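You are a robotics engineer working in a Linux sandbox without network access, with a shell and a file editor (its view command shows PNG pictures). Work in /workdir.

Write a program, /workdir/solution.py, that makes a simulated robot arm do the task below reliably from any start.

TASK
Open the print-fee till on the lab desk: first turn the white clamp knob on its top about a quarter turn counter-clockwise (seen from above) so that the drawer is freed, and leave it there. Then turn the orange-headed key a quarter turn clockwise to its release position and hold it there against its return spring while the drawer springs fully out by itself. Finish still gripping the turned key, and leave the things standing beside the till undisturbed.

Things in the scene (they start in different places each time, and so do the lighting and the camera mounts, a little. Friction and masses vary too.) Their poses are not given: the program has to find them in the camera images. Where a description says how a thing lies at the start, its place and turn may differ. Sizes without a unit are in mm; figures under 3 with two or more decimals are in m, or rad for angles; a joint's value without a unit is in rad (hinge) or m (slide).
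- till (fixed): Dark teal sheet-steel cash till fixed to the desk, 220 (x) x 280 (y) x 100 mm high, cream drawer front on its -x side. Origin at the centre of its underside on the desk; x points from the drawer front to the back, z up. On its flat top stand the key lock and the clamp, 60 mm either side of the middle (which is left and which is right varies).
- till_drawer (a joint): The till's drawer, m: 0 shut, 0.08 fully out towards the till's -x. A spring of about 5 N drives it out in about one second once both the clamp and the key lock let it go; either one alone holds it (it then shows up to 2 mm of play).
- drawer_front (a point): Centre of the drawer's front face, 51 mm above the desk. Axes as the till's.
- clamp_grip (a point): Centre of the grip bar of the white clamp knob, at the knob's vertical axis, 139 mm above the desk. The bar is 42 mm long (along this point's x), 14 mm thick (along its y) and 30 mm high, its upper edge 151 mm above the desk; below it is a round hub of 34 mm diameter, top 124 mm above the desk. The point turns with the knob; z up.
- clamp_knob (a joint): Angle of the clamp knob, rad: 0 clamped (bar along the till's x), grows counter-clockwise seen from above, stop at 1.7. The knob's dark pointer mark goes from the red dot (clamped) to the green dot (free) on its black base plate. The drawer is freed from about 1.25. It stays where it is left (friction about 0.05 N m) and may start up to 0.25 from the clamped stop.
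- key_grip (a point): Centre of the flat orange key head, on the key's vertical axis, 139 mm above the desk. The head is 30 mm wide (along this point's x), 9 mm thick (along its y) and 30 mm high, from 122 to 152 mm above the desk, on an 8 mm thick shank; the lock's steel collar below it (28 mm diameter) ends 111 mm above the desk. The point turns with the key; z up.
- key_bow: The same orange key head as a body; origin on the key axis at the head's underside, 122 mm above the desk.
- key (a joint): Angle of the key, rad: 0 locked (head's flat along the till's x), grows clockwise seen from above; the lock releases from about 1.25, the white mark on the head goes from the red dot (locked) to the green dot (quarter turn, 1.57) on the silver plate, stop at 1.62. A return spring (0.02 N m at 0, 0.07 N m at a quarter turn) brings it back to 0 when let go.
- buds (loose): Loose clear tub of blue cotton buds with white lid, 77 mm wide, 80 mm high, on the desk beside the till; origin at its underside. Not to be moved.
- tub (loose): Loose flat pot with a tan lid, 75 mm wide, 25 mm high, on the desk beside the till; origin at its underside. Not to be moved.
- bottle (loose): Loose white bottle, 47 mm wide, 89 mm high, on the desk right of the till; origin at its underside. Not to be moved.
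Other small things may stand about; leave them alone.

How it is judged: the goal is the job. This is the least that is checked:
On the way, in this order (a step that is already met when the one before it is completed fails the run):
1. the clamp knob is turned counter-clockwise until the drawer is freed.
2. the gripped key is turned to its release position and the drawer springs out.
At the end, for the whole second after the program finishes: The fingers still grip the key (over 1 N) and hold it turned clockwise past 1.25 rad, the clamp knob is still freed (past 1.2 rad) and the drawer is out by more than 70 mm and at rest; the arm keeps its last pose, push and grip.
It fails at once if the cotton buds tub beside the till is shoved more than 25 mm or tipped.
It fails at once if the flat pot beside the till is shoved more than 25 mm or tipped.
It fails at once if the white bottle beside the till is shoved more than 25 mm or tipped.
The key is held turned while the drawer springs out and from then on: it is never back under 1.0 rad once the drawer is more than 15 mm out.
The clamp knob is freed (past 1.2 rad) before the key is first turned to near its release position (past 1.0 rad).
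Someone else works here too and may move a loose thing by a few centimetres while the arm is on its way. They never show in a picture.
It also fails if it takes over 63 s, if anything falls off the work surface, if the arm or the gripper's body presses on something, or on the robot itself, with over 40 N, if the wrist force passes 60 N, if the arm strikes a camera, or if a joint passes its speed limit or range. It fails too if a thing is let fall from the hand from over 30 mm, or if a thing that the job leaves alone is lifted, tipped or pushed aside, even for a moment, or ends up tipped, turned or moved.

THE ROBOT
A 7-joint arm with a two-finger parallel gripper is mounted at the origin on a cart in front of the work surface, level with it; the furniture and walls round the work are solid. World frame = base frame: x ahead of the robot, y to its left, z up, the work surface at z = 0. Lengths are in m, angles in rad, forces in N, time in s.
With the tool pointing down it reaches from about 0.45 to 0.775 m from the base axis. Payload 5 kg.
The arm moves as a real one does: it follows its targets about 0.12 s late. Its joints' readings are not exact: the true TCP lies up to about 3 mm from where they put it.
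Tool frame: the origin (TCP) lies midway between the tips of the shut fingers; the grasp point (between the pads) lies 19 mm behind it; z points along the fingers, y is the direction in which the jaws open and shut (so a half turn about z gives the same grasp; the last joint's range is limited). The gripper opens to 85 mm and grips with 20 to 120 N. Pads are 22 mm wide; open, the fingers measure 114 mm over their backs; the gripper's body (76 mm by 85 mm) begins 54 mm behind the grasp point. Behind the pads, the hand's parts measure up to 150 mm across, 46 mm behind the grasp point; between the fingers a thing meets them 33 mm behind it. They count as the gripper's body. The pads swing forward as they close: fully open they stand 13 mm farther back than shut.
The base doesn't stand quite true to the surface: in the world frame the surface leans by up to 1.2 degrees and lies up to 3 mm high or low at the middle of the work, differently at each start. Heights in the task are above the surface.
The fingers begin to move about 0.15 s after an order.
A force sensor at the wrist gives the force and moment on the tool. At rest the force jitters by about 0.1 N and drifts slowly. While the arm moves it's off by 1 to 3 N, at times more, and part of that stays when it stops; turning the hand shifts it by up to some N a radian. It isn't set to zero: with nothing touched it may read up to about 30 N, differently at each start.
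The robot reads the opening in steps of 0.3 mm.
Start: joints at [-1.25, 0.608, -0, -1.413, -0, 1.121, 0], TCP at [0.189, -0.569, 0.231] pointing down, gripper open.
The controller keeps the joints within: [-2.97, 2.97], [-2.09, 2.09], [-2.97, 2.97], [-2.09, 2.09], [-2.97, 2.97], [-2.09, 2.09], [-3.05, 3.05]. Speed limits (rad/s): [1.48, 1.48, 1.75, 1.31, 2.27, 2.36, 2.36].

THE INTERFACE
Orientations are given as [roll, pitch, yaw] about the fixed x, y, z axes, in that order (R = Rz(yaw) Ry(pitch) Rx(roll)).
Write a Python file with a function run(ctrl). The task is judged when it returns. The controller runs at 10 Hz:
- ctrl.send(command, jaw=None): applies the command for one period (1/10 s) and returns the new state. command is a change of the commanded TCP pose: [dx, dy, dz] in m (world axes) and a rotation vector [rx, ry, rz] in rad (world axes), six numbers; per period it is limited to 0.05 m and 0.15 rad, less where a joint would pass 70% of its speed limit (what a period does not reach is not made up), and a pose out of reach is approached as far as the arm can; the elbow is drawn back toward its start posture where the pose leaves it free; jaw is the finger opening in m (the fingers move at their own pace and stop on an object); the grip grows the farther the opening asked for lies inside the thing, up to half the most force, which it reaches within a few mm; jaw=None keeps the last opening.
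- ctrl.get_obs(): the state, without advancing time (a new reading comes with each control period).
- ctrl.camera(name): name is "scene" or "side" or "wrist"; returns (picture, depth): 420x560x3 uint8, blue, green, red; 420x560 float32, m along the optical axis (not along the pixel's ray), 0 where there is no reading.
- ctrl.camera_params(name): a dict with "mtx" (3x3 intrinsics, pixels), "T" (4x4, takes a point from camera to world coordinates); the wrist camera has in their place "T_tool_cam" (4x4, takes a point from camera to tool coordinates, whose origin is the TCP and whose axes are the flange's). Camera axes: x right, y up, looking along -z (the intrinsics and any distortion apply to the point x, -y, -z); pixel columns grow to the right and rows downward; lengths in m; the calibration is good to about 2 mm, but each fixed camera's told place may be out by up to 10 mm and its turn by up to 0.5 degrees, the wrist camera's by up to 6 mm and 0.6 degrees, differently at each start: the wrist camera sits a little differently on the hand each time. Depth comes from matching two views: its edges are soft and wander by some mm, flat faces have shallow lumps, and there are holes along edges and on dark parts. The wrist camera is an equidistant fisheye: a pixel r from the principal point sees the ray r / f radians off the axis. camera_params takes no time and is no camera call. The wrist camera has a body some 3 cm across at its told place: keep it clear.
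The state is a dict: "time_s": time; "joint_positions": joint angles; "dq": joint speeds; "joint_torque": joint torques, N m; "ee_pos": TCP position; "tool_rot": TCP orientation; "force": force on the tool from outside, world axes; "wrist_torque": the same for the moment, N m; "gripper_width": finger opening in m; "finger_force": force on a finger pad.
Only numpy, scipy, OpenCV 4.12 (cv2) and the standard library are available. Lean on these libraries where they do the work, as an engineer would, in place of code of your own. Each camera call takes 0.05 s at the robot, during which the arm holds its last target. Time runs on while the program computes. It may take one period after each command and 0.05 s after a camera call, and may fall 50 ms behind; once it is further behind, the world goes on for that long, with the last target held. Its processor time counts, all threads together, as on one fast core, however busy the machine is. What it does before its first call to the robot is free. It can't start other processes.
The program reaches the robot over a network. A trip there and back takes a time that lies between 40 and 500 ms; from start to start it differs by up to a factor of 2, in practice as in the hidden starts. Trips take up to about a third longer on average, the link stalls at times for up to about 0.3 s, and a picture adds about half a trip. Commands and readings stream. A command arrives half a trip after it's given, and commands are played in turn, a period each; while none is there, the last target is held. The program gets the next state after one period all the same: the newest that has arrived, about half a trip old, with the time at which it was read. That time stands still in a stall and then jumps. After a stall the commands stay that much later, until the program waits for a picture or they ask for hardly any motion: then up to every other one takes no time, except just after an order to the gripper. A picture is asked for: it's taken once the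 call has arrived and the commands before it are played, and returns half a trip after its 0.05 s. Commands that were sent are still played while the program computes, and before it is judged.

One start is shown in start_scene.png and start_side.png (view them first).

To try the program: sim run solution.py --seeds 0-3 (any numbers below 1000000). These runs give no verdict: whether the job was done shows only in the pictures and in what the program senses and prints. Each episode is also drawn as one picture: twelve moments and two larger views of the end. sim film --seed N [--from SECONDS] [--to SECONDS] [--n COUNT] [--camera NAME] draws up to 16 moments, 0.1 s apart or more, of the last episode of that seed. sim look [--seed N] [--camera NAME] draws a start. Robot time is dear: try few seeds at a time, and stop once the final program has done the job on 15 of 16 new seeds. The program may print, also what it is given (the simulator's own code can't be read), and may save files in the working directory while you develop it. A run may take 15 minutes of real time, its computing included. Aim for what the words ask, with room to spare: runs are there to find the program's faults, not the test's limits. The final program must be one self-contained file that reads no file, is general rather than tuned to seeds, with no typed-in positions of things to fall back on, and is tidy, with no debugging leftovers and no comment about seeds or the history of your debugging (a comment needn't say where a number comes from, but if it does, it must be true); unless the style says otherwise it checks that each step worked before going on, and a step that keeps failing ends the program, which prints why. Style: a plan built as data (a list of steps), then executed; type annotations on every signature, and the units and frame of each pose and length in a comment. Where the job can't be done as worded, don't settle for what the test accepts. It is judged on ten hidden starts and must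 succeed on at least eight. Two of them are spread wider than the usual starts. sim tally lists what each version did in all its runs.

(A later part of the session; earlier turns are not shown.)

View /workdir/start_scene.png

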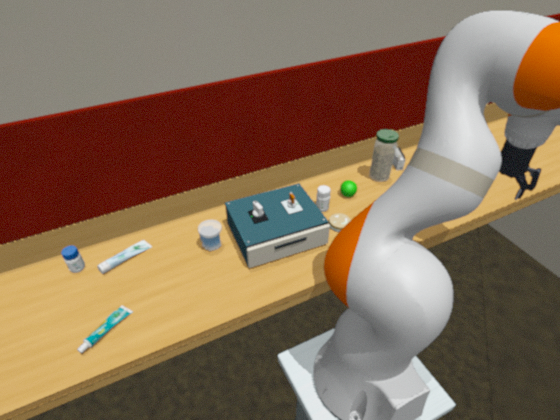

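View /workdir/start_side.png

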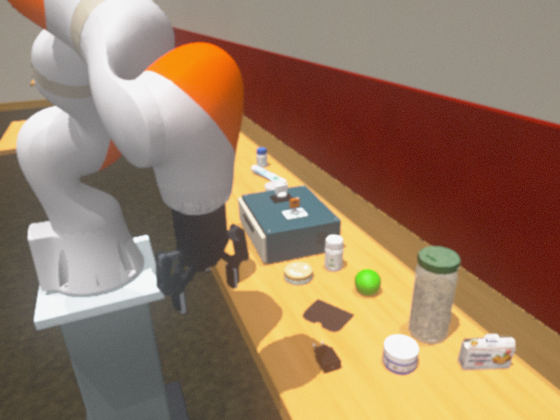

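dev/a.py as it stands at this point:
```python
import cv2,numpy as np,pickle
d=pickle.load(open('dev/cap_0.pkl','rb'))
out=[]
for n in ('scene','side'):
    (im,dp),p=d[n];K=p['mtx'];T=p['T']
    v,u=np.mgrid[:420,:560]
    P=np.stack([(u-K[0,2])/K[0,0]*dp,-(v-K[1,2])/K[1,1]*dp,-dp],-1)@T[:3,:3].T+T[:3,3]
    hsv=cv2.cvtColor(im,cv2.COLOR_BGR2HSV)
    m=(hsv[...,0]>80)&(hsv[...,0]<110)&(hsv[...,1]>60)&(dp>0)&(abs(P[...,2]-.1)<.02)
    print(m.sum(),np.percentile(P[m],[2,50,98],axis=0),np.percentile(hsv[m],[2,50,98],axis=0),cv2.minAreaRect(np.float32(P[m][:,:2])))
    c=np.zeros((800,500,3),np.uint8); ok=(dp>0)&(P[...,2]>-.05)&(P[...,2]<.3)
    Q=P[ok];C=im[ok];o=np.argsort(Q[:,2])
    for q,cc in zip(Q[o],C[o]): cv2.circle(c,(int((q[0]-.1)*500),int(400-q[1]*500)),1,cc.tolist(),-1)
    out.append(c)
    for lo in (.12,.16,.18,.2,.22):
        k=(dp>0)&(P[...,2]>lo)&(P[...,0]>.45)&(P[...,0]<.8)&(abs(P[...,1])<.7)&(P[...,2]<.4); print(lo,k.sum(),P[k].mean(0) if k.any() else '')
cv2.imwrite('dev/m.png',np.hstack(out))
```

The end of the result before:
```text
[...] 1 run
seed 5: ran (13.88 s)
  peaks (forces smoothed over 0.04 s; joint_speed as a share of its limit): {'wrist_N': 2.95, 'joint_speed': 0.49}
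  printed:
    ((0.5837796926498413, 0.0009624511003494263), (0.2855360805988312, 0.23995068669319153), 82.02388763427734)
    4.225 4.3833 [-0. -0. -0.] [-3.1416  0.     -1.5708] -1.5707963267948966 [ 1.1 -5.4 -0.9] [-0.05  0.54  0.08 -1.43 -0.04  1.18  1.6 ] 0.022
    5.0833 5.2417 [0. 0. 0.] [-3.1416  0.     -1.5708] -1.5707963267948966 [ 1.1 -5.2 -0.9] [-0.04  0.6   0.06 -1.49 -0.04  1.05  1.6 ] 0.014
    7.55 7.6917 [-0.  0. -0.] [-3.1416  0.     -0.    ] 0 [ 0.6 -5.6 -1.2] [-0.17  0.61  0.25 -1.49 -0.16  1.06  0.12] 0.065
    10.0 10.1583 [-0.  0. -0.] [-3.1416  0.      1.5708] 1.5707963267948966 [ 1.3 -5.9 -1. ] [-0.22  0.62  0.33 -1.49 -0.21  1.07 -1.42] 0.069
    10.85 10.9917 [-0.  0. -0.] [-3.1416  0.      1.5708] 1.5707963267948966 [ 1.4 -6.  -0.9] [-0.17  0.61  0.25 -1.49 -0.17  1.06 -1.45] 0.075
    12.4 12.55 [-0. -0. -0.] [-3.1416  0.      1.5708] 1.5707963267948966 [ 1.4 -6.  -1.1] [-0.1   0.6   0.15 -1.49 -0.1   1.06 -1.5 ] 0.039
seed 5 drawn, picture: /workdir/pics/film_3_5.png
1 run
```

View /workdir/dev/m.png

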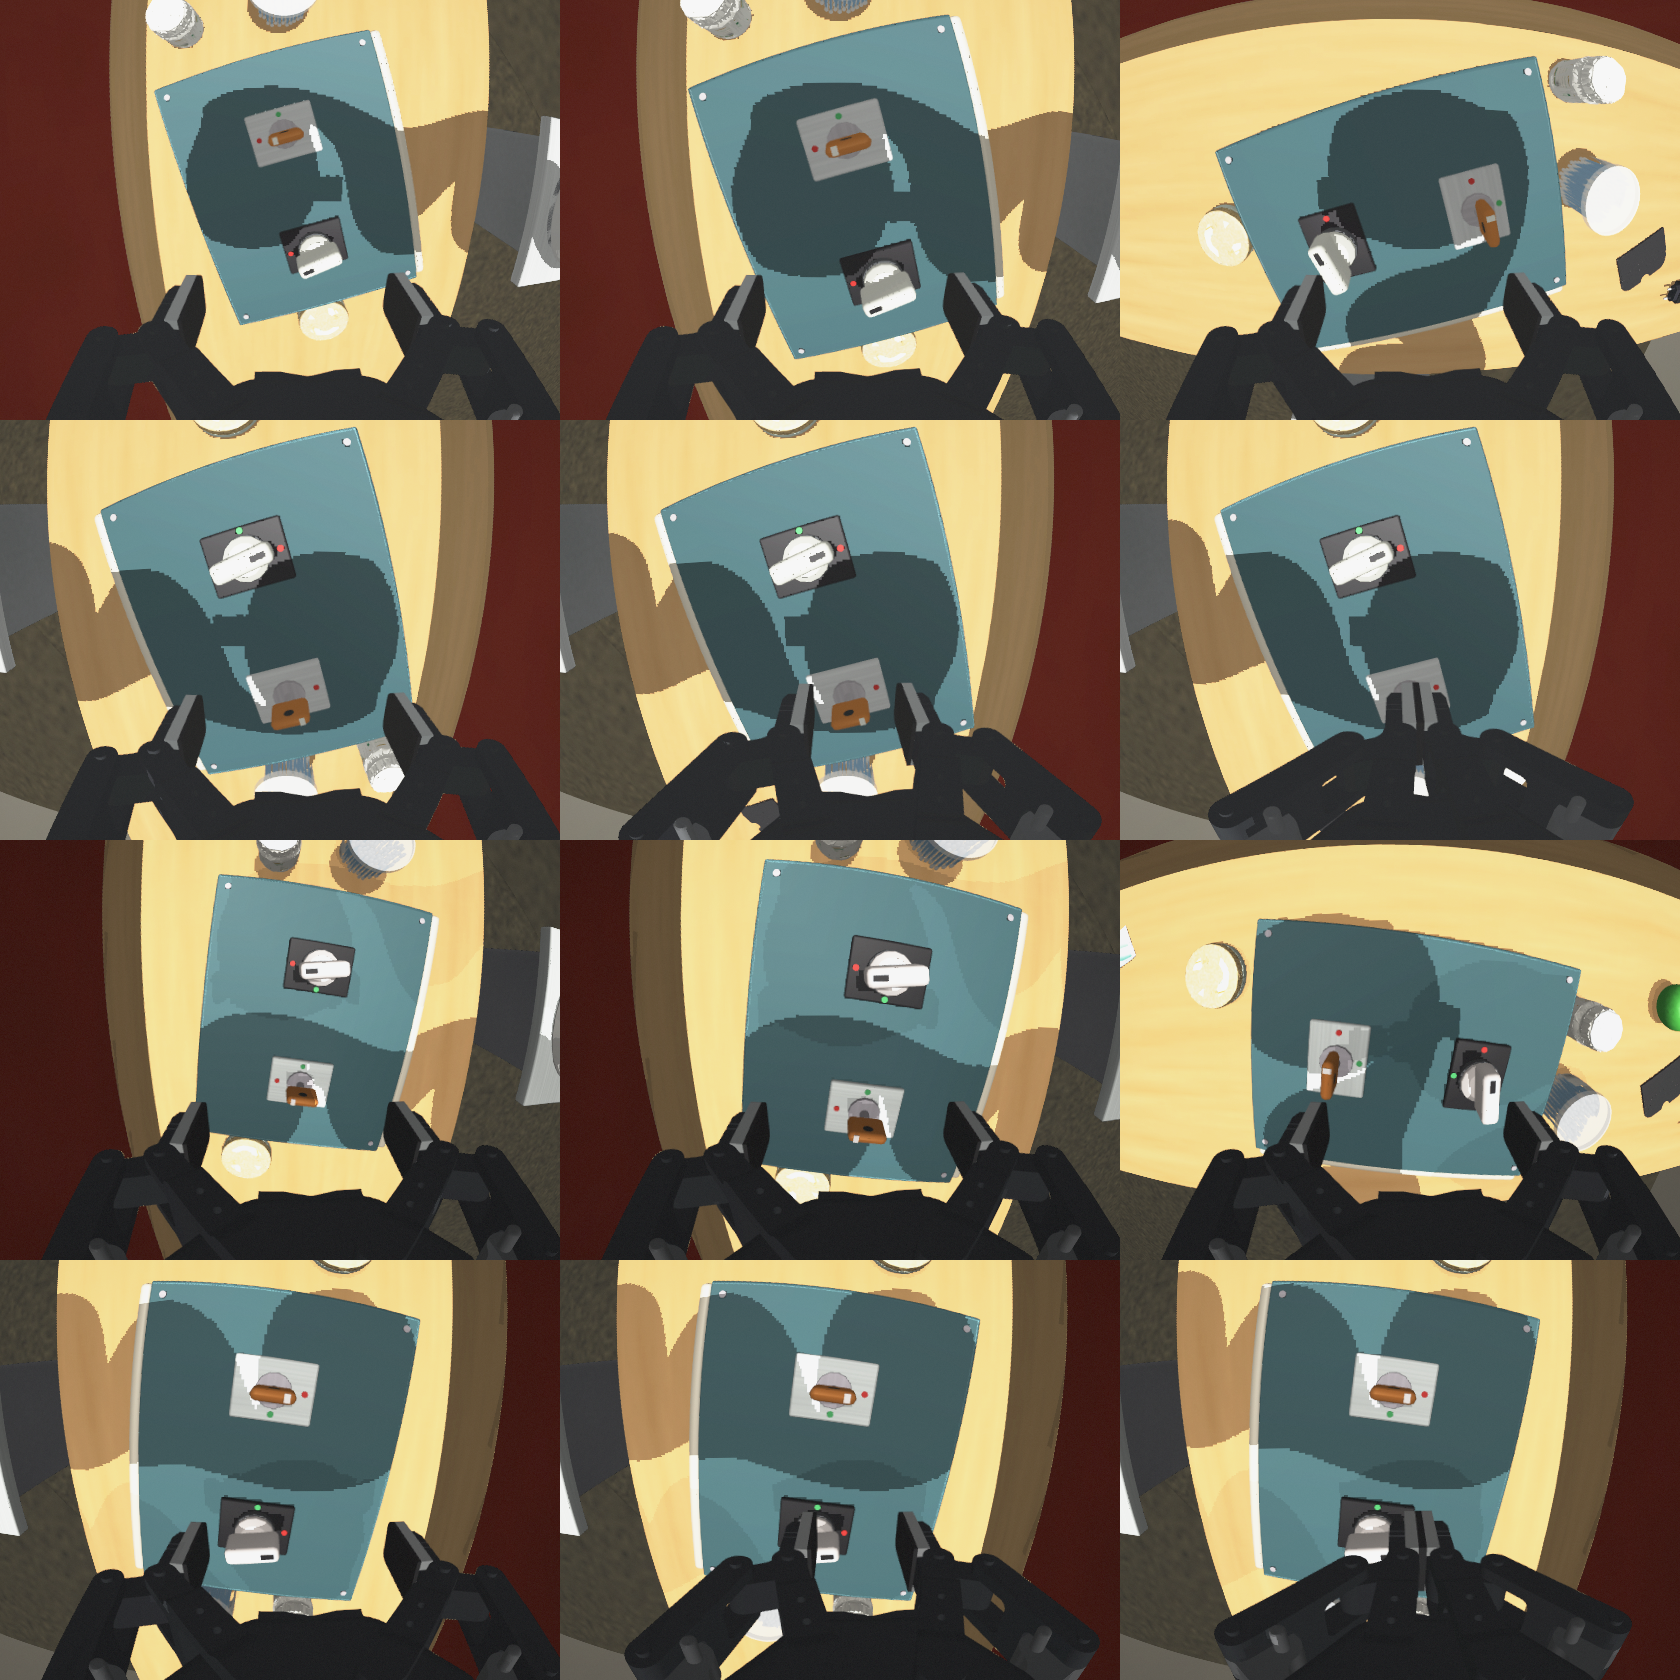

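```bash
cd /workdir; cat > dev/b.py <<'E'
import cv2,numpy as np,pickle
from scipy.spatial.transform import Rotation as Ro
np.set_printoptions(precision=4,suppress=True,linewidth=150)
rows=[]
for k in (0,1):
  d=pickle.load(open(f'dev/w_{k}.pkl','rb'));K=d['wp']['mtx'];Tc=d['wp']['T_tool_cam'];print(Tc,K)
  v,u=np.mgrid[:420,:560];x=(u-K[0,2])/K[0,0];y=(v-K[1,2])/K[1,1];r=np.hypot(x,y);s=np.tan(r)/r
  ray=np.stack([x*s,-y*s,-np.ones_like(x)],-1)
  row=[];row2=[]
  for (im,dp),o in d['views'][:4]:
    T=np.eye(4);T[:3,:3]=Ro.from_euler('xyz',o['tool_rot']).as_matrix();T[:3,3]=o['ee_pos'];T=T@Tc
    P=(ray*dp[...,None])@T[:3,:3].T+T[:3,3]
    hsv=cv2.cvtColor(im,cv2.COLOR_BGR2HSV)
    m=(hsv[...,0]>80)&(hsv[...,0]<110)&(hsv[...,1]>35)&(dp>0)&(abs(P[...,2]-.1)<.02)
    Q=P[cv2.erode(np.uint8(m),np.ones((9,9)))>0];c0=o['ee_pos'][:2]
    A=np.c_[Q[:,:2]-c0,np.ones(len(Q))];pl=np.linalg.lstsq(A,Q[:,2])[0];print('plane',pl,(A@pl-Q[:,2]).std(),np.percentile(hsv[m],[1,50,99],axis=0).ravel())
    H=P[...,2]-(P[...,:2]-c0)@pl[:2]-pl[2]
    W=ray@T[:3,:3].T
    def onplane(h):
        t=(pl[2]+h+(T[:2,3]-c0)@pl[:2]-T[2,3])/(W[...,2]-W[...,:2]@pl[:2]);return T[:3,3]+W*t[...,None]
    m2=(hsv[...,0]>80)&(hsv[...,0]<110)&(hsv[...,1]>35)&(hsv[...,2]>50)
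    n,l,st,_=cv2.connectedComponentsWithStats(cv2.morphologyEx(np.uint8(m2),cv2.MORPH_OPEN,np.ones((3,3))));m2=l==1+np.argmax(st[1:,4])
    rc=cv2.minAreaRect(np.float32(onplane(0)[m2][:,:2]));print(' rect',np.array(rc[0]),np.array(rc[1]),rc[2])
    top=np.uint8((H>.04)&(H<.06)&(dp>0)&(np.linalg.norm(P[...,:2]-c0,axis=-1)<.1))
    n,l,st,_=cv2.connectedComponentsWithStats(top)
    for i in range(1,n):
        if st[i,4]>40:
            q=P[l==i];rc=cv2.minAreaRect(np.float32(q[:,:2]));print('   top',st[i,4],q.mean(0),np.array(rc[0]),np.array(rc[1]),round(rc[2],1),np.percentile(H[l==i],[50,90]))
    g=(np.mgrid[:440,:440].transpose(1,2,0)-220)*-.0008+c0
    G=np.dstack([g,(g-c0)@pl[:2]+pl[2]]);C=(G-T[:3,3])@T[:3,:3];rr=np.hypot(C[...,0],C[...,1]);th=np.arctan2(rr,-C[...,2])
    mu=np.float32(K[0,2]+K[0,0]*th*C[...,0]/rr);mv=np.float32(K[1,2]-K[1,1]*th*C[...,1]/rr)
    row.append(cv2.remap(im,mu,mv,1));hh=cv2.applyColorMap(np.uint8(np.clip((H+.01)/.07,0,1)*255),cv2.COLORMAP_TURBO);hh[dp==0]=0;row2.append(cv2.remap(hh,mu,mv,0))
  rows+=[np.hstack(row),np.hstack(row2)]
cv2.imwrite('dev/m.png',np.vstack(rows))
E
python3 dev/b.py
```

View /workdir/dev/m.png

```text
[[ 0.0004  0.9475  0.3196  0.0823]
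 [ 1.      0.     -0.0014 -0.0094]
 [-0.0013  0.3196 -0.9475 -0.142 ]
 [ 0.      0.      0.      1.    ]] [[325.1923   0.     276.9487]
 [  0.     325.1923 211.7634]
 [  0.       0.       1.    ]]
plane [0.0179 0.0102 0.101 ] 0.0007668681118659102 [ 90.  63.  75.  93.  71.  81.  96.  83. 168.]
 rect [ 0.5857 -0.0456] [0.2177 0.2777] 15.913793563842773
   top 324 [ 0.6013 -0.104   0.1494] [ 0.6014 -0.1034] [0.029  0.0089] 13.1 [0.0504 0.0521]
   top 640 [0.5695 0.0092 0.149 ] [0.5679 0.0121] [0.041  0.0182] 26.3 [0.0491 0.0511]
plane [0.0181 0.0101 0.1009] 0.0007060938980750742 [ 91.  64.  75.  94.  74.  79.  96.  84. 157.]
 rect [ 0.5859 -0.046 ] [0.2176 0.2774] 15.847695350646973
   top 589 [ 0.6019 -0.1042  0.1497] [ 0.6012 -0.1033] [0.0294 0.0099] 14.3 [0.0506 0.0522]
   top 982 [0.5693 0.0084 0.1488] [0.5678 0.013 ] [0.0416 0.0203] 22.6 [0.0491 0.0512]
plane [0.0111 0.0092 0.101 ] 0.000703165600910321 [ 91.  64.  73.  94.  75.  77.  96.  84. 150.]
 rect [ 0.5855 -0.0445] [0.2179 0.2773] 15.956191062927246
   top 455 [ 0.6034 -0.1005  0.1491] [ 0.6004 -0.1033] [0.0333 0.0098] 16.4 [0.0498 0.052 ]
   top 1044 [0.5711 0.011  0.1496] [0.5669 0.0122] [0.0446 0.018 ] 21.7 [0.0497 0.0514]
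plane [0.0122 0.0014 0.1011] 0.000706675729808395 [ 91.  64.  74.  94.  73. 141.  96.  84. 165.]
 rect [ 0.5861 -0.053 ] [0.2174 0.2937] 15.93404483795166
   top 1298 [0.5678 0.013  0.1503] [0.5667 0.0114] [0.0424 0.0156] 25.5 [0.0503 0.0517]
   top 551 [ 0.5999 -0.1004  0.1485] [ 0.5996 -0.1046] [0.03   0.0164] 12.5 [0.0484 0.0516]
[[ 0.0004  0.9475  0.3196  0.0822]
 [ 1.      0.     -0.0014 -0.0094]
 [-0.0013  0.3196 -0.9475 -0.142 ]
 [ 0.      0.      0.      1.    ]] [[325.1923   0.     276.9487]
 [  0.     325.1923 211.7634]
 [  0.       0.       1.    ]]
plane [-0.0075  0.0175  0.0942] 0.0007693480654402704 [ 91.  65.  88.  93.  74. 145.  94.  84. 168.]
 rect [ 0.5606 -0.0019] [0.2795 0.2195] 82.07754516601562
   top 726 [ 0.5533 -0.0628  0.1427] [ 0.5517 -0.0621] [0.0422 0.0145] 5.8 [0.0504 0.0517]
   top 347 [0.5695 0.0556 0.1432] [0.5694 0.0595] [0.0144 0.03  ] 89.7 [0.0486 0.0519]
plane [-0.0071  0.0179  0.0945] 0.0007127454030301692 [ 91.  68.  84.  93.  76. 139.  95.  84. 163.]
 rect [ 0.5612 -0.0017] [0.2797 0.2192] 82.03507995605469
   top 1198 [ 0.5546 -0.0625  0.1435] [ 0.5521 -0.0618] [0.0433 0.0153] 5.9 [0.0508 0.052 ]
   top 534 [0.5714 0.055  0.1437] [0.5698 0.0593] [0.0148 0.0304] 81.2 [0.0491 0.0521]
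plane [-0.0054  0.0146  0.0947] 0.0006961661243110603 [ 91.  68.  77.  93.  79.  95.  95.  86. 149.]
 rect [ 0.5634 -0.0197] [0.3202 0.2194] 81.99373626708984
   top 471 [0.5767 0.0583 0.1447] [0.5734 0.06  ] [0.0114 0.0322] 84.0 [0.0507 0.0526]
   top 928 [ 0.5606 -0.0578  0.1426] [ 0.556  -0.0603] [0.0462 0.016 ] 4.5 [0.0501 0.0517]
plane [-0.0031  0.0159  0.0946] 0.0007185768392746326 [ 91.  69.  79.  93.  77.  94.  95.  86. 151.]
 rect [ 0.5617 -0.0052] [0.3015 0.2191] 81.95378112792969
   top 575 [0.5717 0.065  0.1454] [0.5718 0.0638] [0.0105 0.0286] 81.6 [0.051  0.0527]
   top 1023 [ 0.5554 -0.0522  0.1422] [ 0.5544 -0.0573] [0.0427 0.0209] 4.4 [0.0498 0.0517]
```

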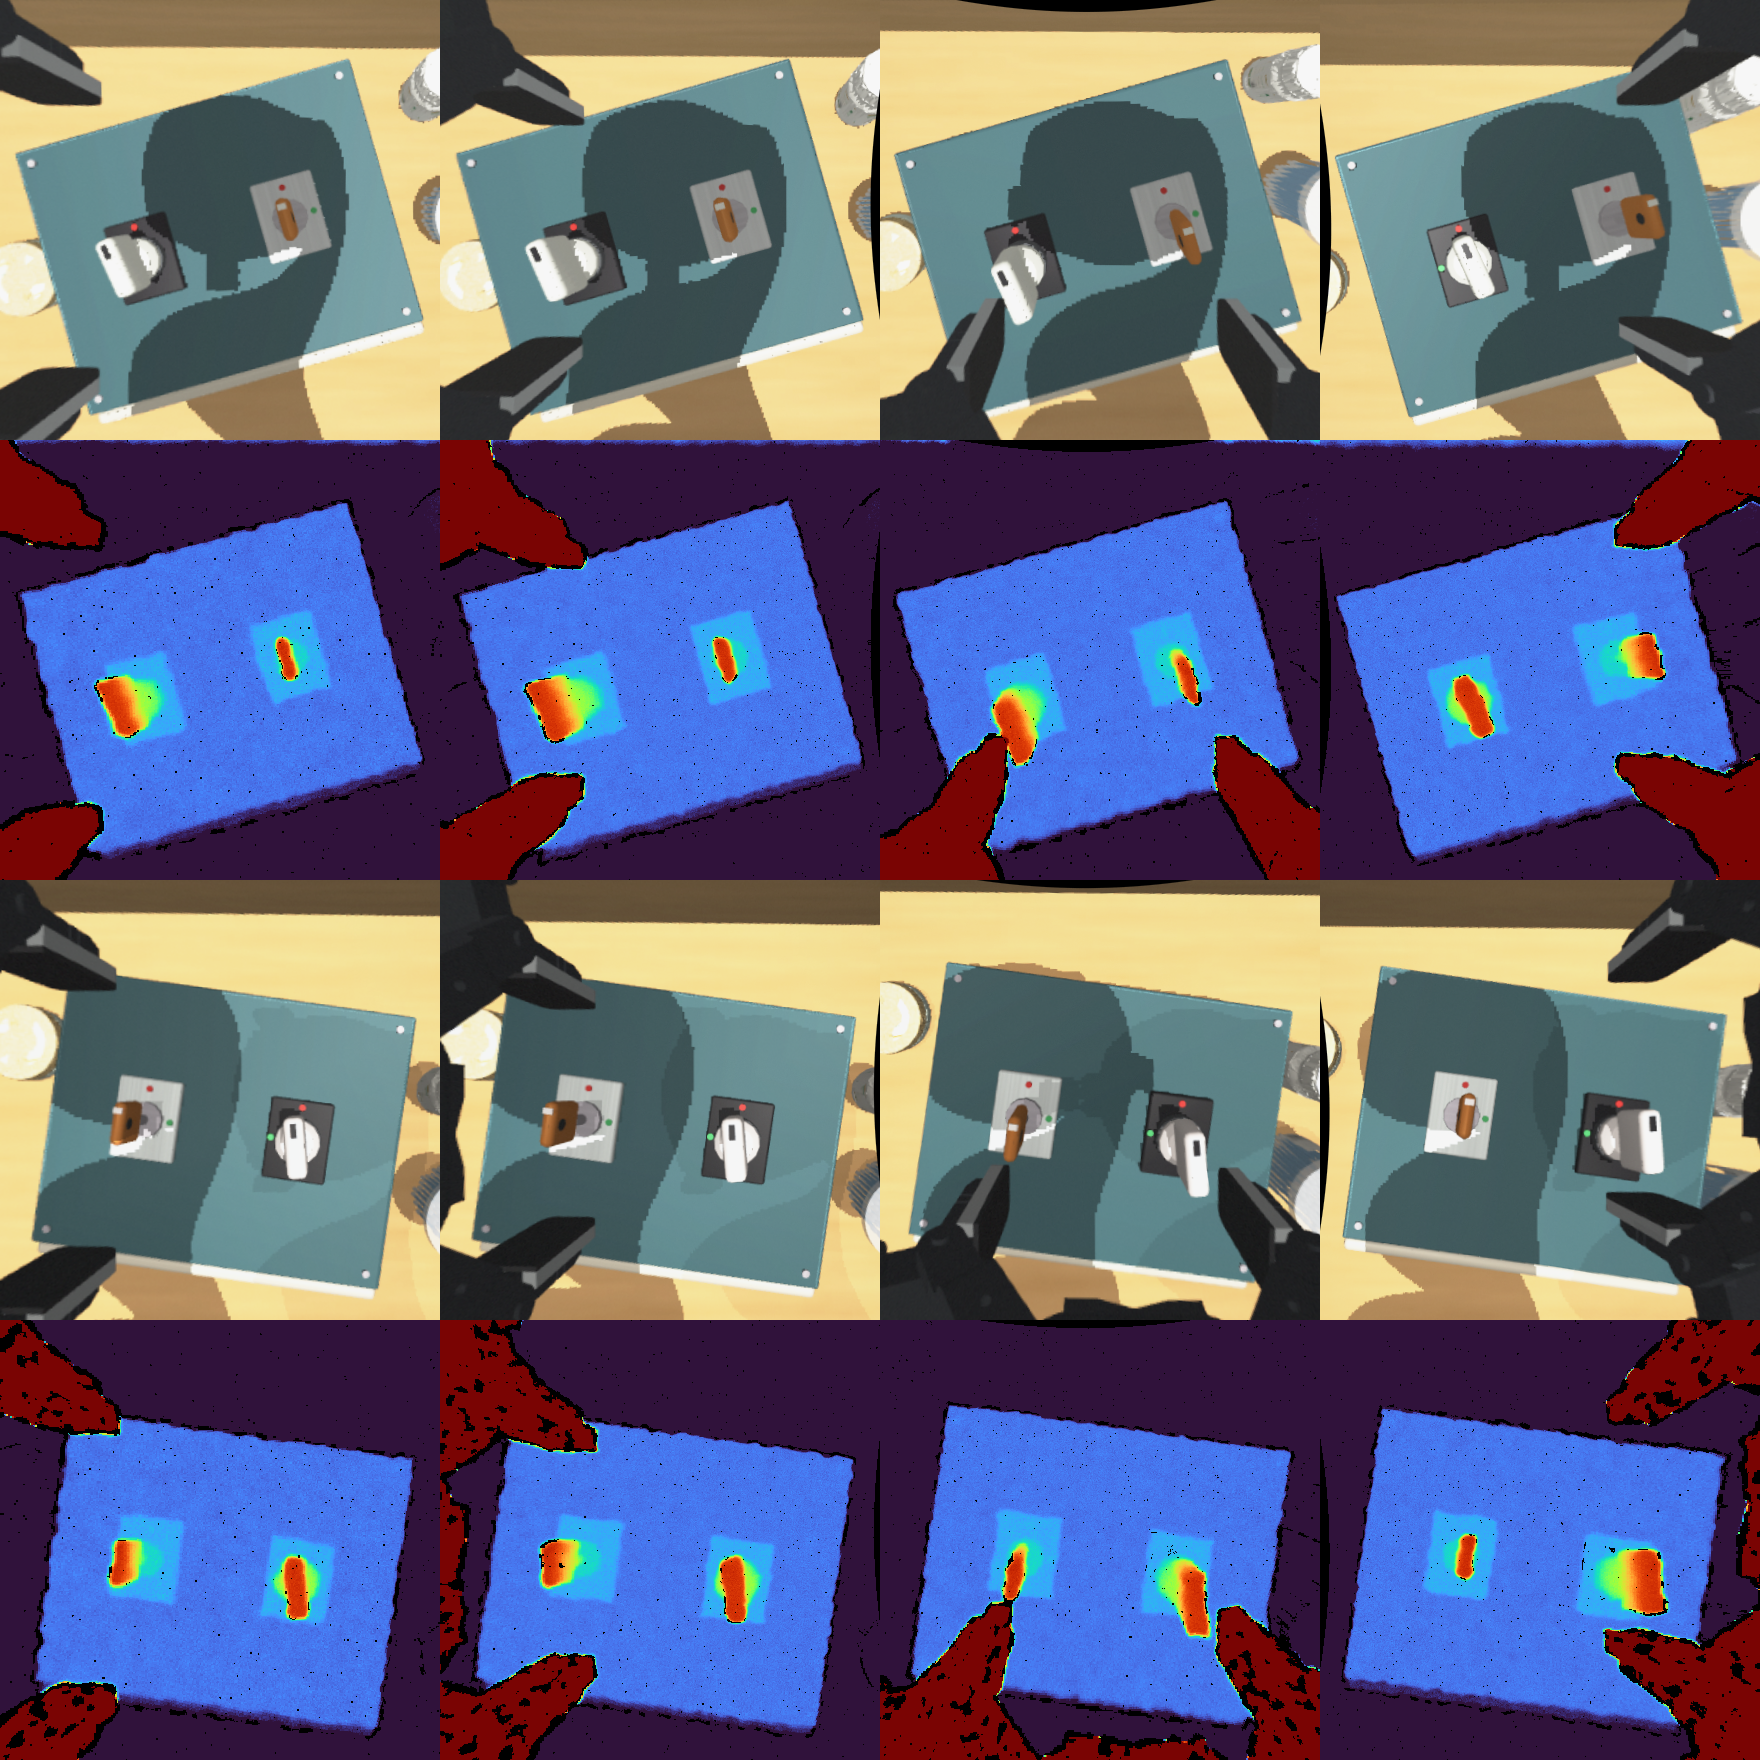

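```bash
cd /workdir; cat > solution.py <<'E'
"""Open the till: free the clamp knob, then turn the key and hold it.

Lengths are in m, angles in rad, forces in N and times in s. Frames:
  world  the robot's base; z up, the desk near z = 0.
  tool   origin at the TCP; z along the fingers, the jaws move along y.
  top    origin at the middle of the till's top face; x from the drawer front
         to the back, z up. Angles about its z grow counter-clockwise.
"""
from dataclasses import dataclass
from functools import partial
from typing import Any, Callable, Optional

import cv2
import numpy as np
from scipy.optimize import least_squares
from scipy.spatial.transform import Rotation

# The till (m, top frame unless said otherwise).
TOP_HALF_SIZE = np.array([0.110, 0.140])  # along x and y
TOP_HEIGHT = 0.100  # above the desk
HANDLE_SPACING = 0.060  # |y| of the key's and of the knob's axis
HANDLE_RADIUS = 0.032  # a handle is looked for this far round its axis
HANDLE_BAND = (0.032, 0.060)  # z range that holds only the handles' flat parts
DRAWER_OUT = 0.072  # travel at which the drawer counts as out
KNOB_FREE = 1.40  # rad, angle at which the knob counts as freed

# Heights of the TCP (m, top frame).
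OVERVIEW_Z = 0.19
SURVEY_Z = 0.13
HOVER_Z = 0.09

# Motion.
PERIOD = 0.1  # s
TRAVEL_SPEED = 0.35  # m/s, peak
APPROACH_SPEED = 0.06  # m/s, peak
SWING_SPEED = 1.3  # rad/s, peak, with an empty hand
TURN_SPEED = 0.7  # rad/s, peak, with a handle in the hand
JAW_WIDE = 0.085  # m, keeps the fingers out of the camera's way
JAW_READY = 0.050  # m, opening with which a handle is approached
TIME_LIMIT = 58.0  # s, no step is begun later than this

# Contact.
BUMP_FORCE = 12.0  # N, ends an approach
JAM_FORCE = 40.0  # N, ends a turn
GRIP_FORCE = 8.0  # N, least pad force of a good grip
YIELD_DEADBAND = 3.0  # N, side load that is put down to sensor error
YIELD_GAIN = 8e-6  # m per period and N of side load
YIELD_MAX = 0.0004  # m per period

HAND_DOWN = Rotation.from_euler("x", np.pi)


class StepFailed(Exception):
    """A step did not have the effect it was meant to have."""


def require(condition: bool, reason: str) -> None:
    if not condition:
        raise StepFailed(reason)


@dataclass(frozen=True)
class Pose:
    """Place (m) and orientation of a frame, in the world frame."""

    position: np.ndarray
    rotation: Rotation

    def to_local(self, points: np.ndarray) -> np.ndarray:
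        """World points (..., 3; m) in this frame."""
        return (points - self.position) @ self.rotation.as_matrix()

    def hand_pose(self, y: float, z: float, angle: float) -> "Pose":
        """Tool pointing down this frame's z at its (0, y, z) m, turned by angle rad."""
        return Pose(self.position + self.rotation.apply([0.0, y, z]),
                    self.rotation * Rotation.from_euler("z", angle) * HAND_DOWN)


@dataclass(frozen=True)
class Handle:
    """How one of the two things on the till's top is worked."""

    name: str
    thickness: float  # m, between the pads
    tip_z: float  # m, top frame: height of the fingertips in the grip
    goal: float  # rad, top frame: direction of its flat once turned


KNOB = Handle("knob", thickness=0.014, tip_z=0.033, goal=1.57)
KEY = Handle("key", thickness=0.009, tip_z=0.028, goal=-1.55)


# ---------------------------------------------------------------- perception

@dataclass(frozen=True)
class View:
    """One picture, its pixels placed in the world frame."""

    hsv: np.ndarray
    origin: np.ndarray  # m, the camera's place
    rays: np.ndarray  # per pixel, scaled to unit depth
    points: np.ndarray  # m, per pixel; NaN where there is no depth

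    def teal(self) -> np.ndarray:
        return cv2.inRange(self.hsv, (75, 35, 20), (112, 255, 255)) > 0

    def orange(self) -> np.ndarray:
        return cv2.inRange(self.hsv, (3, 110, 25), (28, 255, 255)) > 0


def make_view(picture: np.ndarray, depth: np.ndarray, mtx: np.ndarray,
              world_from_camera: np.ndarray, fisheye: bool) -> View:
    """Back-project a picture; depth is in m along the optical axis."""
    rows, cols = np.indices(depth.shape)
    x, y = (cols - mtx[0, 2]) / mtx[0, 0], (rows - mtx[1, 2]) / mtx[1, 1]
    if fisheye:
        off_axis = np.maximum(np.hypot(x, y), 1e-9)
        stretch = np.tan(off_axis) / off_axis
        x, y = x * stretch, y * stretch
    rays = np.dstack([x, -y, -np.ones_like(x)]) @ world_from_camera[:3, :3].T
    origin = world_from_camera[:3, 3]
    points = origin + rays * np.where(depth > 0, depth, np.nan)[..., None]
    return View(cv2.cvtColor(picture, cv2.COLOR_BGR2HSV), origin, rays, points)


def largest_blob(mask: np.ndarray) -> np.ndarray:
    count, labels, stats, _ = cv2.connectedComponentsWithStats(mask.astype(np.uint8))
    require(count > 1, "nothing of the till's colour and height is in view")
    return labels == 1 + np.argmax(stats[1:, cv2.CC_STAT_AREA])


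def till_pixels(view: View) -> np.ndarray:
    """The largest teal patch at about the height of the till's top."""
    return largest_blob(view.teal() & (np.abs(view.points[..., 2] - TOP_HEIGHT) < 0.03))


def bounding_rectangle(xy: np.ndarray) -> tuple[np.ndarray, np.ndarray, float]:
    """Centre (m), sides (m, short first) and direction of the short side (rad, within
    a quarter turn of x) of the smallest rectangle round the points (m)."""
    centre, sides, degrees = cv2.minAreaRect(xy.astype(np.float32))
    angle = np.radians(degrees) + (np.pi / 2 if sides[0] > sides[1] else 0.0)
    return np.array(centre), np.sort(sides), (angle + np.pi / 2) % np.pi - np.pi / 2


def fit_plane(points: np.ndarray) -> Pose:
    """A frame whose xy plane fits the nearly level points (m, world frame)."""
    inliers = points[np.abs(points[:, 2] - np.median(points[:, 2])) < 0.008]
    for _ in range(2):
        centre = inliers.mean(axis=0)
        normal = np.linalg.eigh(np.cov(inliers.T))[1][:, 0]
        inliers = points[np.abs((points - centre) @ normal) < 0.003]
    lean = Rotation.align_vectors([normal * np.sign(normal[2])], [[0.0, 0.0, 1.0]])[0]
    return Pose(centre, lean)


def fit_top(view: View) -> Pose:
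    """The top frame from a wrist view: its plane by depth, its outline by colour."""
    patch = till_pixels(view)
    require(patch.sum() > 10000, "too little of the till's top is in view")
    plane = fit_plane(view.points[patch][::5])
    on_plane = largest_blob(patch & (np.abs(plane.to_local(view.points)[..., 2]) < 0.004))
    centre, _, angle = bounding_rectangle(plane.to_local(view.points[on_plane])[:, :2])

    face = view.teal() & (cv2.dilate(on_plane.astype(np.uint8), np.ones((15, 15))) > 0)
    contours, _ = cv2.findContours(face.astype(np.uint8), cv2.RETR_EXTERNAL, cv2.CHAIN_APPROX_NONE)
    cols, rows = max(contours, key=cv2.contourArea)[:, 0].T
    eye, rays = plane.to_local(view.origin), view.rays[rows, cols] @ plane.rotation.as_matrix()
    outline = eye[:2] - rays[:, :2] * eye[2] / rays[:, 2:]

    def outside(guess: np.ndarray) -> np.ndarray:
        """How far (m) each outline point lies outside a rectangle, along its x and y;
        guess is its x, y (m), angle (rad) and excess over the till's half size (m)."""
        turn = Rotation.from_euler("z", guess[2]).as_matrix()[:2, :2]
        return np.abs((outline - guess[:2]) @ turn) - TOP_HALF_SIZE - guess[3]

    best = np.array([*centre, angle, 0.0])
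    for scale in (0.003, 0.0006):
        best = least_squares(lambda guess: outside(guess).max(axis=1), best,
                             loss="cauchy", f_scale=scale).x
    fits = np.abs(outside(best).max(axis=1)) < 0.002
    require(fits.mean() > 0.5 and abs(best[3]) < 0.005, "the outline is not that of the till's top")
    return Pose(plane.position + plane.rotation.apply([best[0], best[1], 0.0]),
                plane.rotation * Rotation.from_euler("z", best[2]))


def handle_pixels(view: View, top: Pose, y: float) -> np.ndarray:
    """The flat part of the handle that stands at (0, y) m in the top frame."""
    local = top.to_local(view.points)
    mask = ((np.hypot(local[..., 0], local[..., 1] - y) < HANDLE_RADIUS)
            & (local[..., 2] > HANDLE_BAND[0]) & (local[..., 2] < HANDLE_BAND[1]))
    require(mask.sum() > 100, "a handle is missing from the till's top")
    return mask


def knob_angle(view: View, top: Pose, y: float) -> float:
    """Direction of the knob's bar (rad, top frame): the one across which it is thinnest."""
    xy = top.to_local(view.points[handle_pixels(view, top, y)])[:, :2]
    angles = np.arange(-0.6, np.pi - 0.6, 0.01)
    low, high = np.percentile(xy @ [-np.sin(angles), np.cos(angles)], [3, 97], axis=0)
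    return float(angles[np.argmin(high - low)])


def drawer_travel(view: View, top: Pose) -> float:
    """How far (m) the drawer's front stands out from the till."""
    x, y, z = top.to_local(view.points).reshape(-1, 3).T
    out = -x - TOP_HALF_SIZE[0]
    drawer = (np.abs(y) < 0.10) & (z > -0.05) & (z < 0.005) & (out > 0.0) & (out < 0.12)
    return float(np.percentile(out[drawer], 98)) if drawer.sum() > 100 else 0.0


# -------------------------------------------------------------------- motion

class Arm:
    """The robot, with a record of the tool pose last commanded."""

    def __init__(self, ctrl: Any) -> None:
        self.ctrl = ctrl
        self.state: dict[str, Any] = ctrl.get_obs()
        self.target = self.pose()
        self.force_zero = np.array(self.state["force"])  # N, world axes

    def pose(self) -> Pose:
        """The tool pose last read."""
        return Pose(np.array(self.state["ee_pos"]), Rotation.from_euler("xyz", self.state["tool_rot"]))

    def load(self) -> np.ndarray:
        """Force on the tool (N, world axes) since the sensor was last zeroed."""
        return self.state["force"] - self.force_zero

    def zero_force(self) -> None:
        self.force_zero = np.array(self.state["force"])

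    def send(self, shift: np.ndarray, turn: np.ndarray, jaw: Optional[float] = None) -> None:
        """One period: a shift (m) and a rotation vector (rad) in world axes; jaw in m."""
        self.state = self.ctrl.send(np.concatenate([shift, turn]), jaw)
        self.target = Pose(self.target.position + shift, Rotation.from_rotvec(turn) * self.target.rotation)

    def hold(self, jaw: Optional[float] = None) -> None:
        """One period without motion; jaw in m."""
        self.send(np.zeros(3), np.zeros(3), jaw)

    def give_way(self) -> np.ndarray:
        """The shift (m, world axes) that eases the load on a gripped handle this period."""
        load = self.load()
        size = np.linalg.norm(load)
        return load / max(size, 1e-9) * np.clip(YIELD_GAIN * (size - YIELD_DEADBAND), 0.0, YIELD_MAX)

    def comply(self, duration: float) -> None:
        """Keep the hand's turn for duration s while giving way to the load."""
        for _ in range(round(duration / PERIOD)):
            self.send(self.give_way(), np.zeros(3))

    def wait_until(self, done: Callable[[], bool], timeout: float, compliant: bool = False) -> bool:
        """Wait at most timeout s for done(); tell whether it came true."""
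        for _ in range(round(timeout / PERIOD)):
            self.send(self.give_way() if compliant else np.zeros(3), np.zeros(3))
            if done():
                return True
        return False

    def turn_error(self) -> float:
        """Angle (rad) between the commanded orientation and the one last read."""
        return (self.target.rotation * self.pose().rotation.inv()).magnitude()

    def arrived(self) -> bool:
        return np.linalg.norm(self.target.position - self.pose().position) < 0.0004 and self.turn_error() < 0.003

    def move(self, goal: Pose, speed: float = TRAVEL_SPEED, jaw: Optional[float] = None,
             guarded: bool = False) -> None:
        """Go straight to goal at up to speed m/s and come to rest; jaw in m.
        A guarded move goes back to where it began if the hand meets something."""
        start = self.target
        for _ in range(3):
            shift = goal.position - self.target.position
            turn = (goal.rotation * self.target.rotation.inv()).as_rotvec()
            for share in ease(max(np.linalg.norm(shift) / speed, np.linalg.norm(turn) / SWING_SPEED)):
                self.send(shift * share, turn * share, jaw)
                jaw = None
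                if guarded and self.bumped():
                    break
            reached = self.wait_until(lambda: self.arrived() or (guarded and self.bumped()), 2.0)
            if guarded and self.bumped():
                self.move(start)
                raise StepFailed("the hand met something on its way down")
            if reached:
                return
            self.target = self.pose()  # the controller drops what a period does not reach
        raise StepFailed("the arm cannot reach the pose")

    def bumped(self) -> bool:
        return np.linalg.norm(self.load()) > BUMP_FORCE

    def turn_handle(self, goal: Rotation) -> None:
        """Turn the hand to goal (world frame), giving way sideways to the handle's axis."""
        turn = (goal * self.target.rotation.inv()).as_rotvec()
        for share in ease(np.linalg.norm(turn) / TURN_SPEED):
            require(np.linalg.norm(self.load()) < JAM_FORCE, "the handle jams")
            self.send(self.give_way(), turn * share)
        require(self.wait_until(lambda: self.turn_error() < 0.02, 2.0, compliant=True),
                "the hand did not finish the turn")

    def look(self, camera: str) -> View:
        """Take a picture; the arm must be at rest for the wrist camera."""
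        picture, depth = self.ctrl.camera(camera)
        params = self.ctrl.camera_params(camera)
        self.state = self.ctrl.get_obs()
        if camera != "wrist":
            return make_view(picture, depth, params["mtx"], params["T"], fisheye=False)
        tool, world_from_tool = self.pose(), np.eye(4)
        world_from_tool[:3, :3], world_from_tool[:3, 3] = tool.rotation.as_matrix(), tool.position
        return make_view(picture, depth, params["mtx"], world_from_tool @ params["T_tool_cam"], fisheye=True)


def ease(duration_at_peak_speed: float) -> np.ndarray:
    """Each period's share of a smooth move that would take this long (s) at its peak speed."""
    periods = max(2, int(np.ceil(1.5 * duration_at_peak_speed / PERIOD)))
    t = np.linspace(0.0, 1.0, periods + 1)
    return np.diff(3 * t**2 - 2 * t**3)


# --------------------------------------------------------------------- steps

class Job:
    """The arm and what has been found out about the till so far."""

    def __init__(self, arm: Arm) -> None:
        self.arm = arm
        self.top: Optional[Pose] = None  # the top frame
        self.handle_y: dict[Handle, float] = {}  # m, top frame
        self.handle_angle: dict[Handle, float] = {}  # rad, top frame


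def find_till(job: Job) -> None:
    """Place the till roughly, with the fixed camera that sees the most of its top."""
    sightings = []
    for camera in ("scene", "side"):
        view = job.arm.look(camera)
        try:
            sightings.append(bounding_rectangle(view.points[till_pixels(view)][:, :2]))
        except StepFailed:
            continue
    require(bool(sightings), "neither fixed camera sees the till")
    centre, sides, _ = min(sightings, key=lambda seen: np.linalg.norm(seen[1] - 2 * TOP_HALF_SIZE))
    require(sides[0] > 0.10 and sides[1] < 0.45, "the teal thing in view is not of the till's size")
    job.top = Pose(np.array([*centre, TOP_HEIGHT]), Rotation.identity())


def overview_till(job: Job) -> None:
    """Go high above the till and fit its top from there."""
    job.arm.move(job.top.hand_pose(0.0, OVERVIEW_Z, -np.pi / 2), jaw=JAW_WIDE)
    view = job.arm.look("wrist")
    centre, _, _ = bounding_rectangle(view.points[till_pixels(view)][:, :2])
    job.top = Pose(np.array([*centre, TOP_HEIGHT]), job.top.rotation)  # a better place for a retry
    job.top = fit_top(view)


def survey_till(job: Job) -> None:
    """Measure the top from one place with the hand turned both ways, so that the
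    error of the camera's mount cancels, and tell the key from the knob."""
    views = []
    for angle in (-np.pi / 2, np.pi / 2):
        job.arm.move(job.top.hand_pose(0.0, SURVEY_Z, angle), jaw=JAW_WIDE)
        views.append(job.arm.look("wrist"))
    tops = [fit_top(view) for view in views]
    require(np.linalg.norm(tops[0].position - tops[1].position) < 0.025
            and (tops[0].rotation * tops[1].rotation.inv()).magnitude() < 0.05,
            "the two views of the till disagree")
    position = (tops[0].position + tops[1].position) / 2
    # The mount's error in height does not cancel; it is about as large as the desk's.
    position[2] = (position[2] + TOP_HEIGHT) / 2
    job.top = Pose(position, Rotation.concatenate([top.rotation for top in tops]).mean())

    # Each view looks straight down on one handle.
    sides = (-HANDLE_SPACING, HANDLE_SPACING)
    orange = [view.orange()[handle_pixels(view, top, y)].mean() for view, top, y in zip(views, tops, sides)]
    key, knob = int(np.argmax(orange)), int(np.argmin(orange))
    require(orange[key] - orange[knob] > 0.2, "cannot tell the key from the knob")
    job.handle_y = {KEY: sides[key], KNOB: sides[knob]}
    job.handle_angle = {KEY: 0.0, KNOB: max(0.0, knob_angle(views[knob], tops[knob], sides[knob]))}


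def check_grip(arm: Arm, handle: Handle) -> None:
    width, force = arm.state["gripper_width"], arm.state["finger_force"]
    require(abs(width - handle.thickness) < 0.004 and force > GRIP_FORCE,
            f"the {handle.name} is not gripped (opening {width * 1000:.1f} mm, {force:.0f} N)")


def grip(handle: Handle, job: Job) -> None:
    """Come down over a handle and close the fingers on its flat."""
    arm, y, angle = job.arm, job.handle_y[handle], job.handle_angle[handle]
    arm.move(job.top.hand_pose(y, HOVER_Z, angle), jaw=JAW_READY)
    arm.zero_force()
    arm.move(job.top.hand_pose(y, handle.tip_z, angle), APPROACH_SPEED, guarded=True)
    arm.zero_force()
    arm.hold(jaw=0.0)
    arm.wait_until(lambda: arm.state["finger_force"] > GRIP_FORCE, 3.0, compliant=True)
    arm.comply(1.0)
    check_grip(arm, handle)


def turn(handle: Handle, job: Job) -> None:
    """Turn a gripped handle to its goal."""
    job.arm.turn_handle(job.top.hand_pose(0.0, 0.0, handle.goal).rotation)
    job.arm.comply(0.5)
    check_grip(job.arm, handle)


def let_go(job: Job) -> None:
    """Open the fingers and rise clear of the handles."""
    arm = job.arm
    arm.hold(jaw=JAW_READY)
    require(arm.wait_until(lambda: arm.state["gripper_width"] > JAW_READY - 0.01, 3.0),
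            "the fingers do not open")
    rise = max(0.0, HOVER_Z - job.top.to_local(arm.target.position)[2])
    arm.move(Pose(arm.target.position + job.top.rotation.apply([0.0, 0.0, rise]), arm.target.rotation),
             2 * APPROACH_SPEED)


def check_knob(job: Job) -> None:
    """See that the knob has stayed at its free position."""
    angle = knob_angle(job.arm.look("wrist"), job.top, job.handle_y[KNOB])
    job.handle_angle[KNOB] = angle
    require(angle > KNOB_FREE, f"the knob stands at only {angle:.2f} rad")


def await_drawer(job: Job) -> None:
    """Hold the key until the drawer is seen out and at rest."""
    travel = 0.0  # m
    for _ in range(5):
        job.arm.comply(0.6)
        before, travel = travel, drawer_travel(job.arm.look("wrist"), job.top)
        if travel > DRAWER_OUT and abs(travel - before) < 0.002:
            check_grip(job.arm, KEY)
            return
    raise StepFailed(f"the drawer is out by only {travel * 1000:.0f} mm")


# ---------------------------------------------------------------------- plan

@dataclass(frozen=True)
class Step:
    """An action that raises StepFailed unless it is seen to have worked."""

    name: str
    action: Callable[[Job], None]
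    resume_at: Optional[str] = None  # where to go on after a failure; by default the step itself
    recover: Optional[Callable[[Job], None]] = None  # done before going on there
    tries: int = 3


PLAN: list[Step] = [
    Step("find the till", find_till),
    Step("overview the till", overview_till),
    Step("survey the till", survey_till),
    Step("grip the knob", partial(grip, KNOB), resume_at="survey the till", recover=let_go),
    Step("turn the knob", partial(turn, KNOB), resume_at="survey the till", recover=let_go),
    Step("let go of the knob", let_go),
    Step("check the knob", check_knob, resume_at="grip the knob"),
    Step("grip the key", partial(grip, KEY), recover=let_go),
    Step("turn the key", partial(turn, KEY)),
    Step("wait for the drawer", await_drawer, tries=2),
]


def execute(plan: list[Step], job: Job) -> None:
    """Work through the plan; raise StepFailed if a step keeps failing or time runs out."""
    names = [step.name for step in plan]
    failures = dict.fromkeys(names, 0)
    index = 0
    while index < len(plan):
        step = plan[index]
        require(job.arm.state["time_s"] < TIME_LIMIT, f"no time left to {step.name}")
        try:
            step.action(job)
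            index += 1
        except StepFailed as failure:
            failures[step.name] += 1
            require(failures[step.name] < step.tries, f"could not {step.name}: {failure}")
            print(f"Failed to {step.name} ({failure}); trying again.")
            if step.recover:
                step.recover(job)
            index = names.index(step.resume_at or step.name)


def run(ctrl: Any) -> None:
    try:
        execute(PLAN, Job(Arm(ctrl)))
        print("Done: the knob is freed, the key is held turned and the drawer is out.")
    except StepFailed as failure:
        print(f"Stopped: {failure}.")
E
cat > dev/off.py <<'E'
import sys;sys.path.insert(0,'/workdir')
from solution import *
import pickle,time
np.set_printoptions(precision=4,suppress=True,linewidth=150)
for k in (0,1):
  d=pickle.load(open(f'dev/w_{k}.pkl','rb'))
  for (im,dp),o in d['views']:
    T=np.eye(4);T[:3,:3]=Rotation.from_euler('xyz',o['tool_rot']).as_matrix();T[:3,3]=o['ee_pos']
    t0=time.process_time();v=make_view(im,dp,d['wp']['mtx'],T@d['wp']['T_tool_cam'],True);t=fit_top(v);t1=time.process_time()
    s=''
    for y in(-.06,.06):
      try:
        m=handle_pixels(v,t,y);r=bounding_rectangle(t.to_local(v.points[m])[:,:2]);s+=f' | {v.orange()[m].mean():.2f} {knob_angle(v,t,y):.2f} {r[0]}'
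      except StepFailed as e: s+=' | -'
    print(t.position,t.rotation.as_euler('xyz'),s,round(drawer_travel(v,t),4),round(t1-t0,2))
E
python3 dev/off.py
```

```text
[ 0.5857 -0.0459  0.1008] [ 0.0049 -0.0201  0.2778]  | 0.85 0.01 [ 0.0004 -0.0588] | 0.00 0.16 [-0.0004  0.064 ] 0.0234 0.06
[ 0.5858 -0.0462  0.1006] [ 0.0052 -0.0202  0.2775]  | 0.85 0.01 [-0.0002 -0.0579] | 0.00 0.12 [0.0001 0.0644] 0.0233 0.04
[ 0.5857 -0.0444  0.1009] [ 0.0059 -0.0128  0.2777]  | 0.88 0.01 [-0.0037 -0.0611] | 0.00 0.08 [-0.0044  0.0628] 0.0465 0.03
[ 0.5839 -0.045   0.1009] [-0.0021 -0.0121  0.278 ]  | 0.90 0.01 [-0.001  -0.0648] | 0.00 0.17 [-0.0015  0.0586] 0.0299 0.03
[ 0.5838 -0.045   0.1009] [-0.0019 -0.0121  0.2783]  | 0.87 -0.02 [ 0.0001 -0.0661] | 0.00 0.14 [-0.0014  0.059 ] 0.0281 0.03
[ 0.5838 -0.0449  0.1008] [-0.0018 -0.0118  0.2783]  | - | 0.00 0.16 [-0.0014  0.0589] 0.0275 0.03
[ 0.5607 -0.0021  0.0943] [ 0.0165  0.0097 -0.1394]  | 0.00 0.24 [-0.0014 -0.0592] | 0.84 0.02 [-0.0016  0.0639] 0.0286 0.03
[ 0.5612 -0.0021  0.0947] [ 0.0168  0.0095 -0.1394]  | 0.00 0.19 [-0.0018 -0.0588] | 0.88 -0.06 [-0.0018  0.0658] 0.0306 0.03
[0.5664 0.0005 0.0948] [ 0.0137  0.0077 -0.1396]  | 0.00 0.22 [-0.0047 -0.0636] | 0.84 -0.04 [-0.0082  0.0623] 0.0406 0.03
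[0.5634 0.0059 0.0948] [ 0.0152  0.005  -0.1401]  | 0.00 0.22 [ 0.0001 -0.0653] | 0.82 -0.01 [-0.0004  0.059 ] 0.0257 0.03
[0.5633 0.006  0.0947] [ 0.0151  0.0047 -0.14  ]  | 0.00 -0.48 [-0.0051 -0.0597] | 0.84 -0.06 [0.0003 0.0595] 0.0228 0.03
[0.5633 0.0061 0.0946] [ 0.0157  0.0052 -0.1398]  | 0.00 0.38 [-0.0047 -0.0564] | 0.84 -0.05 [-0.0005  0.0591] 0.0238 0.02
```

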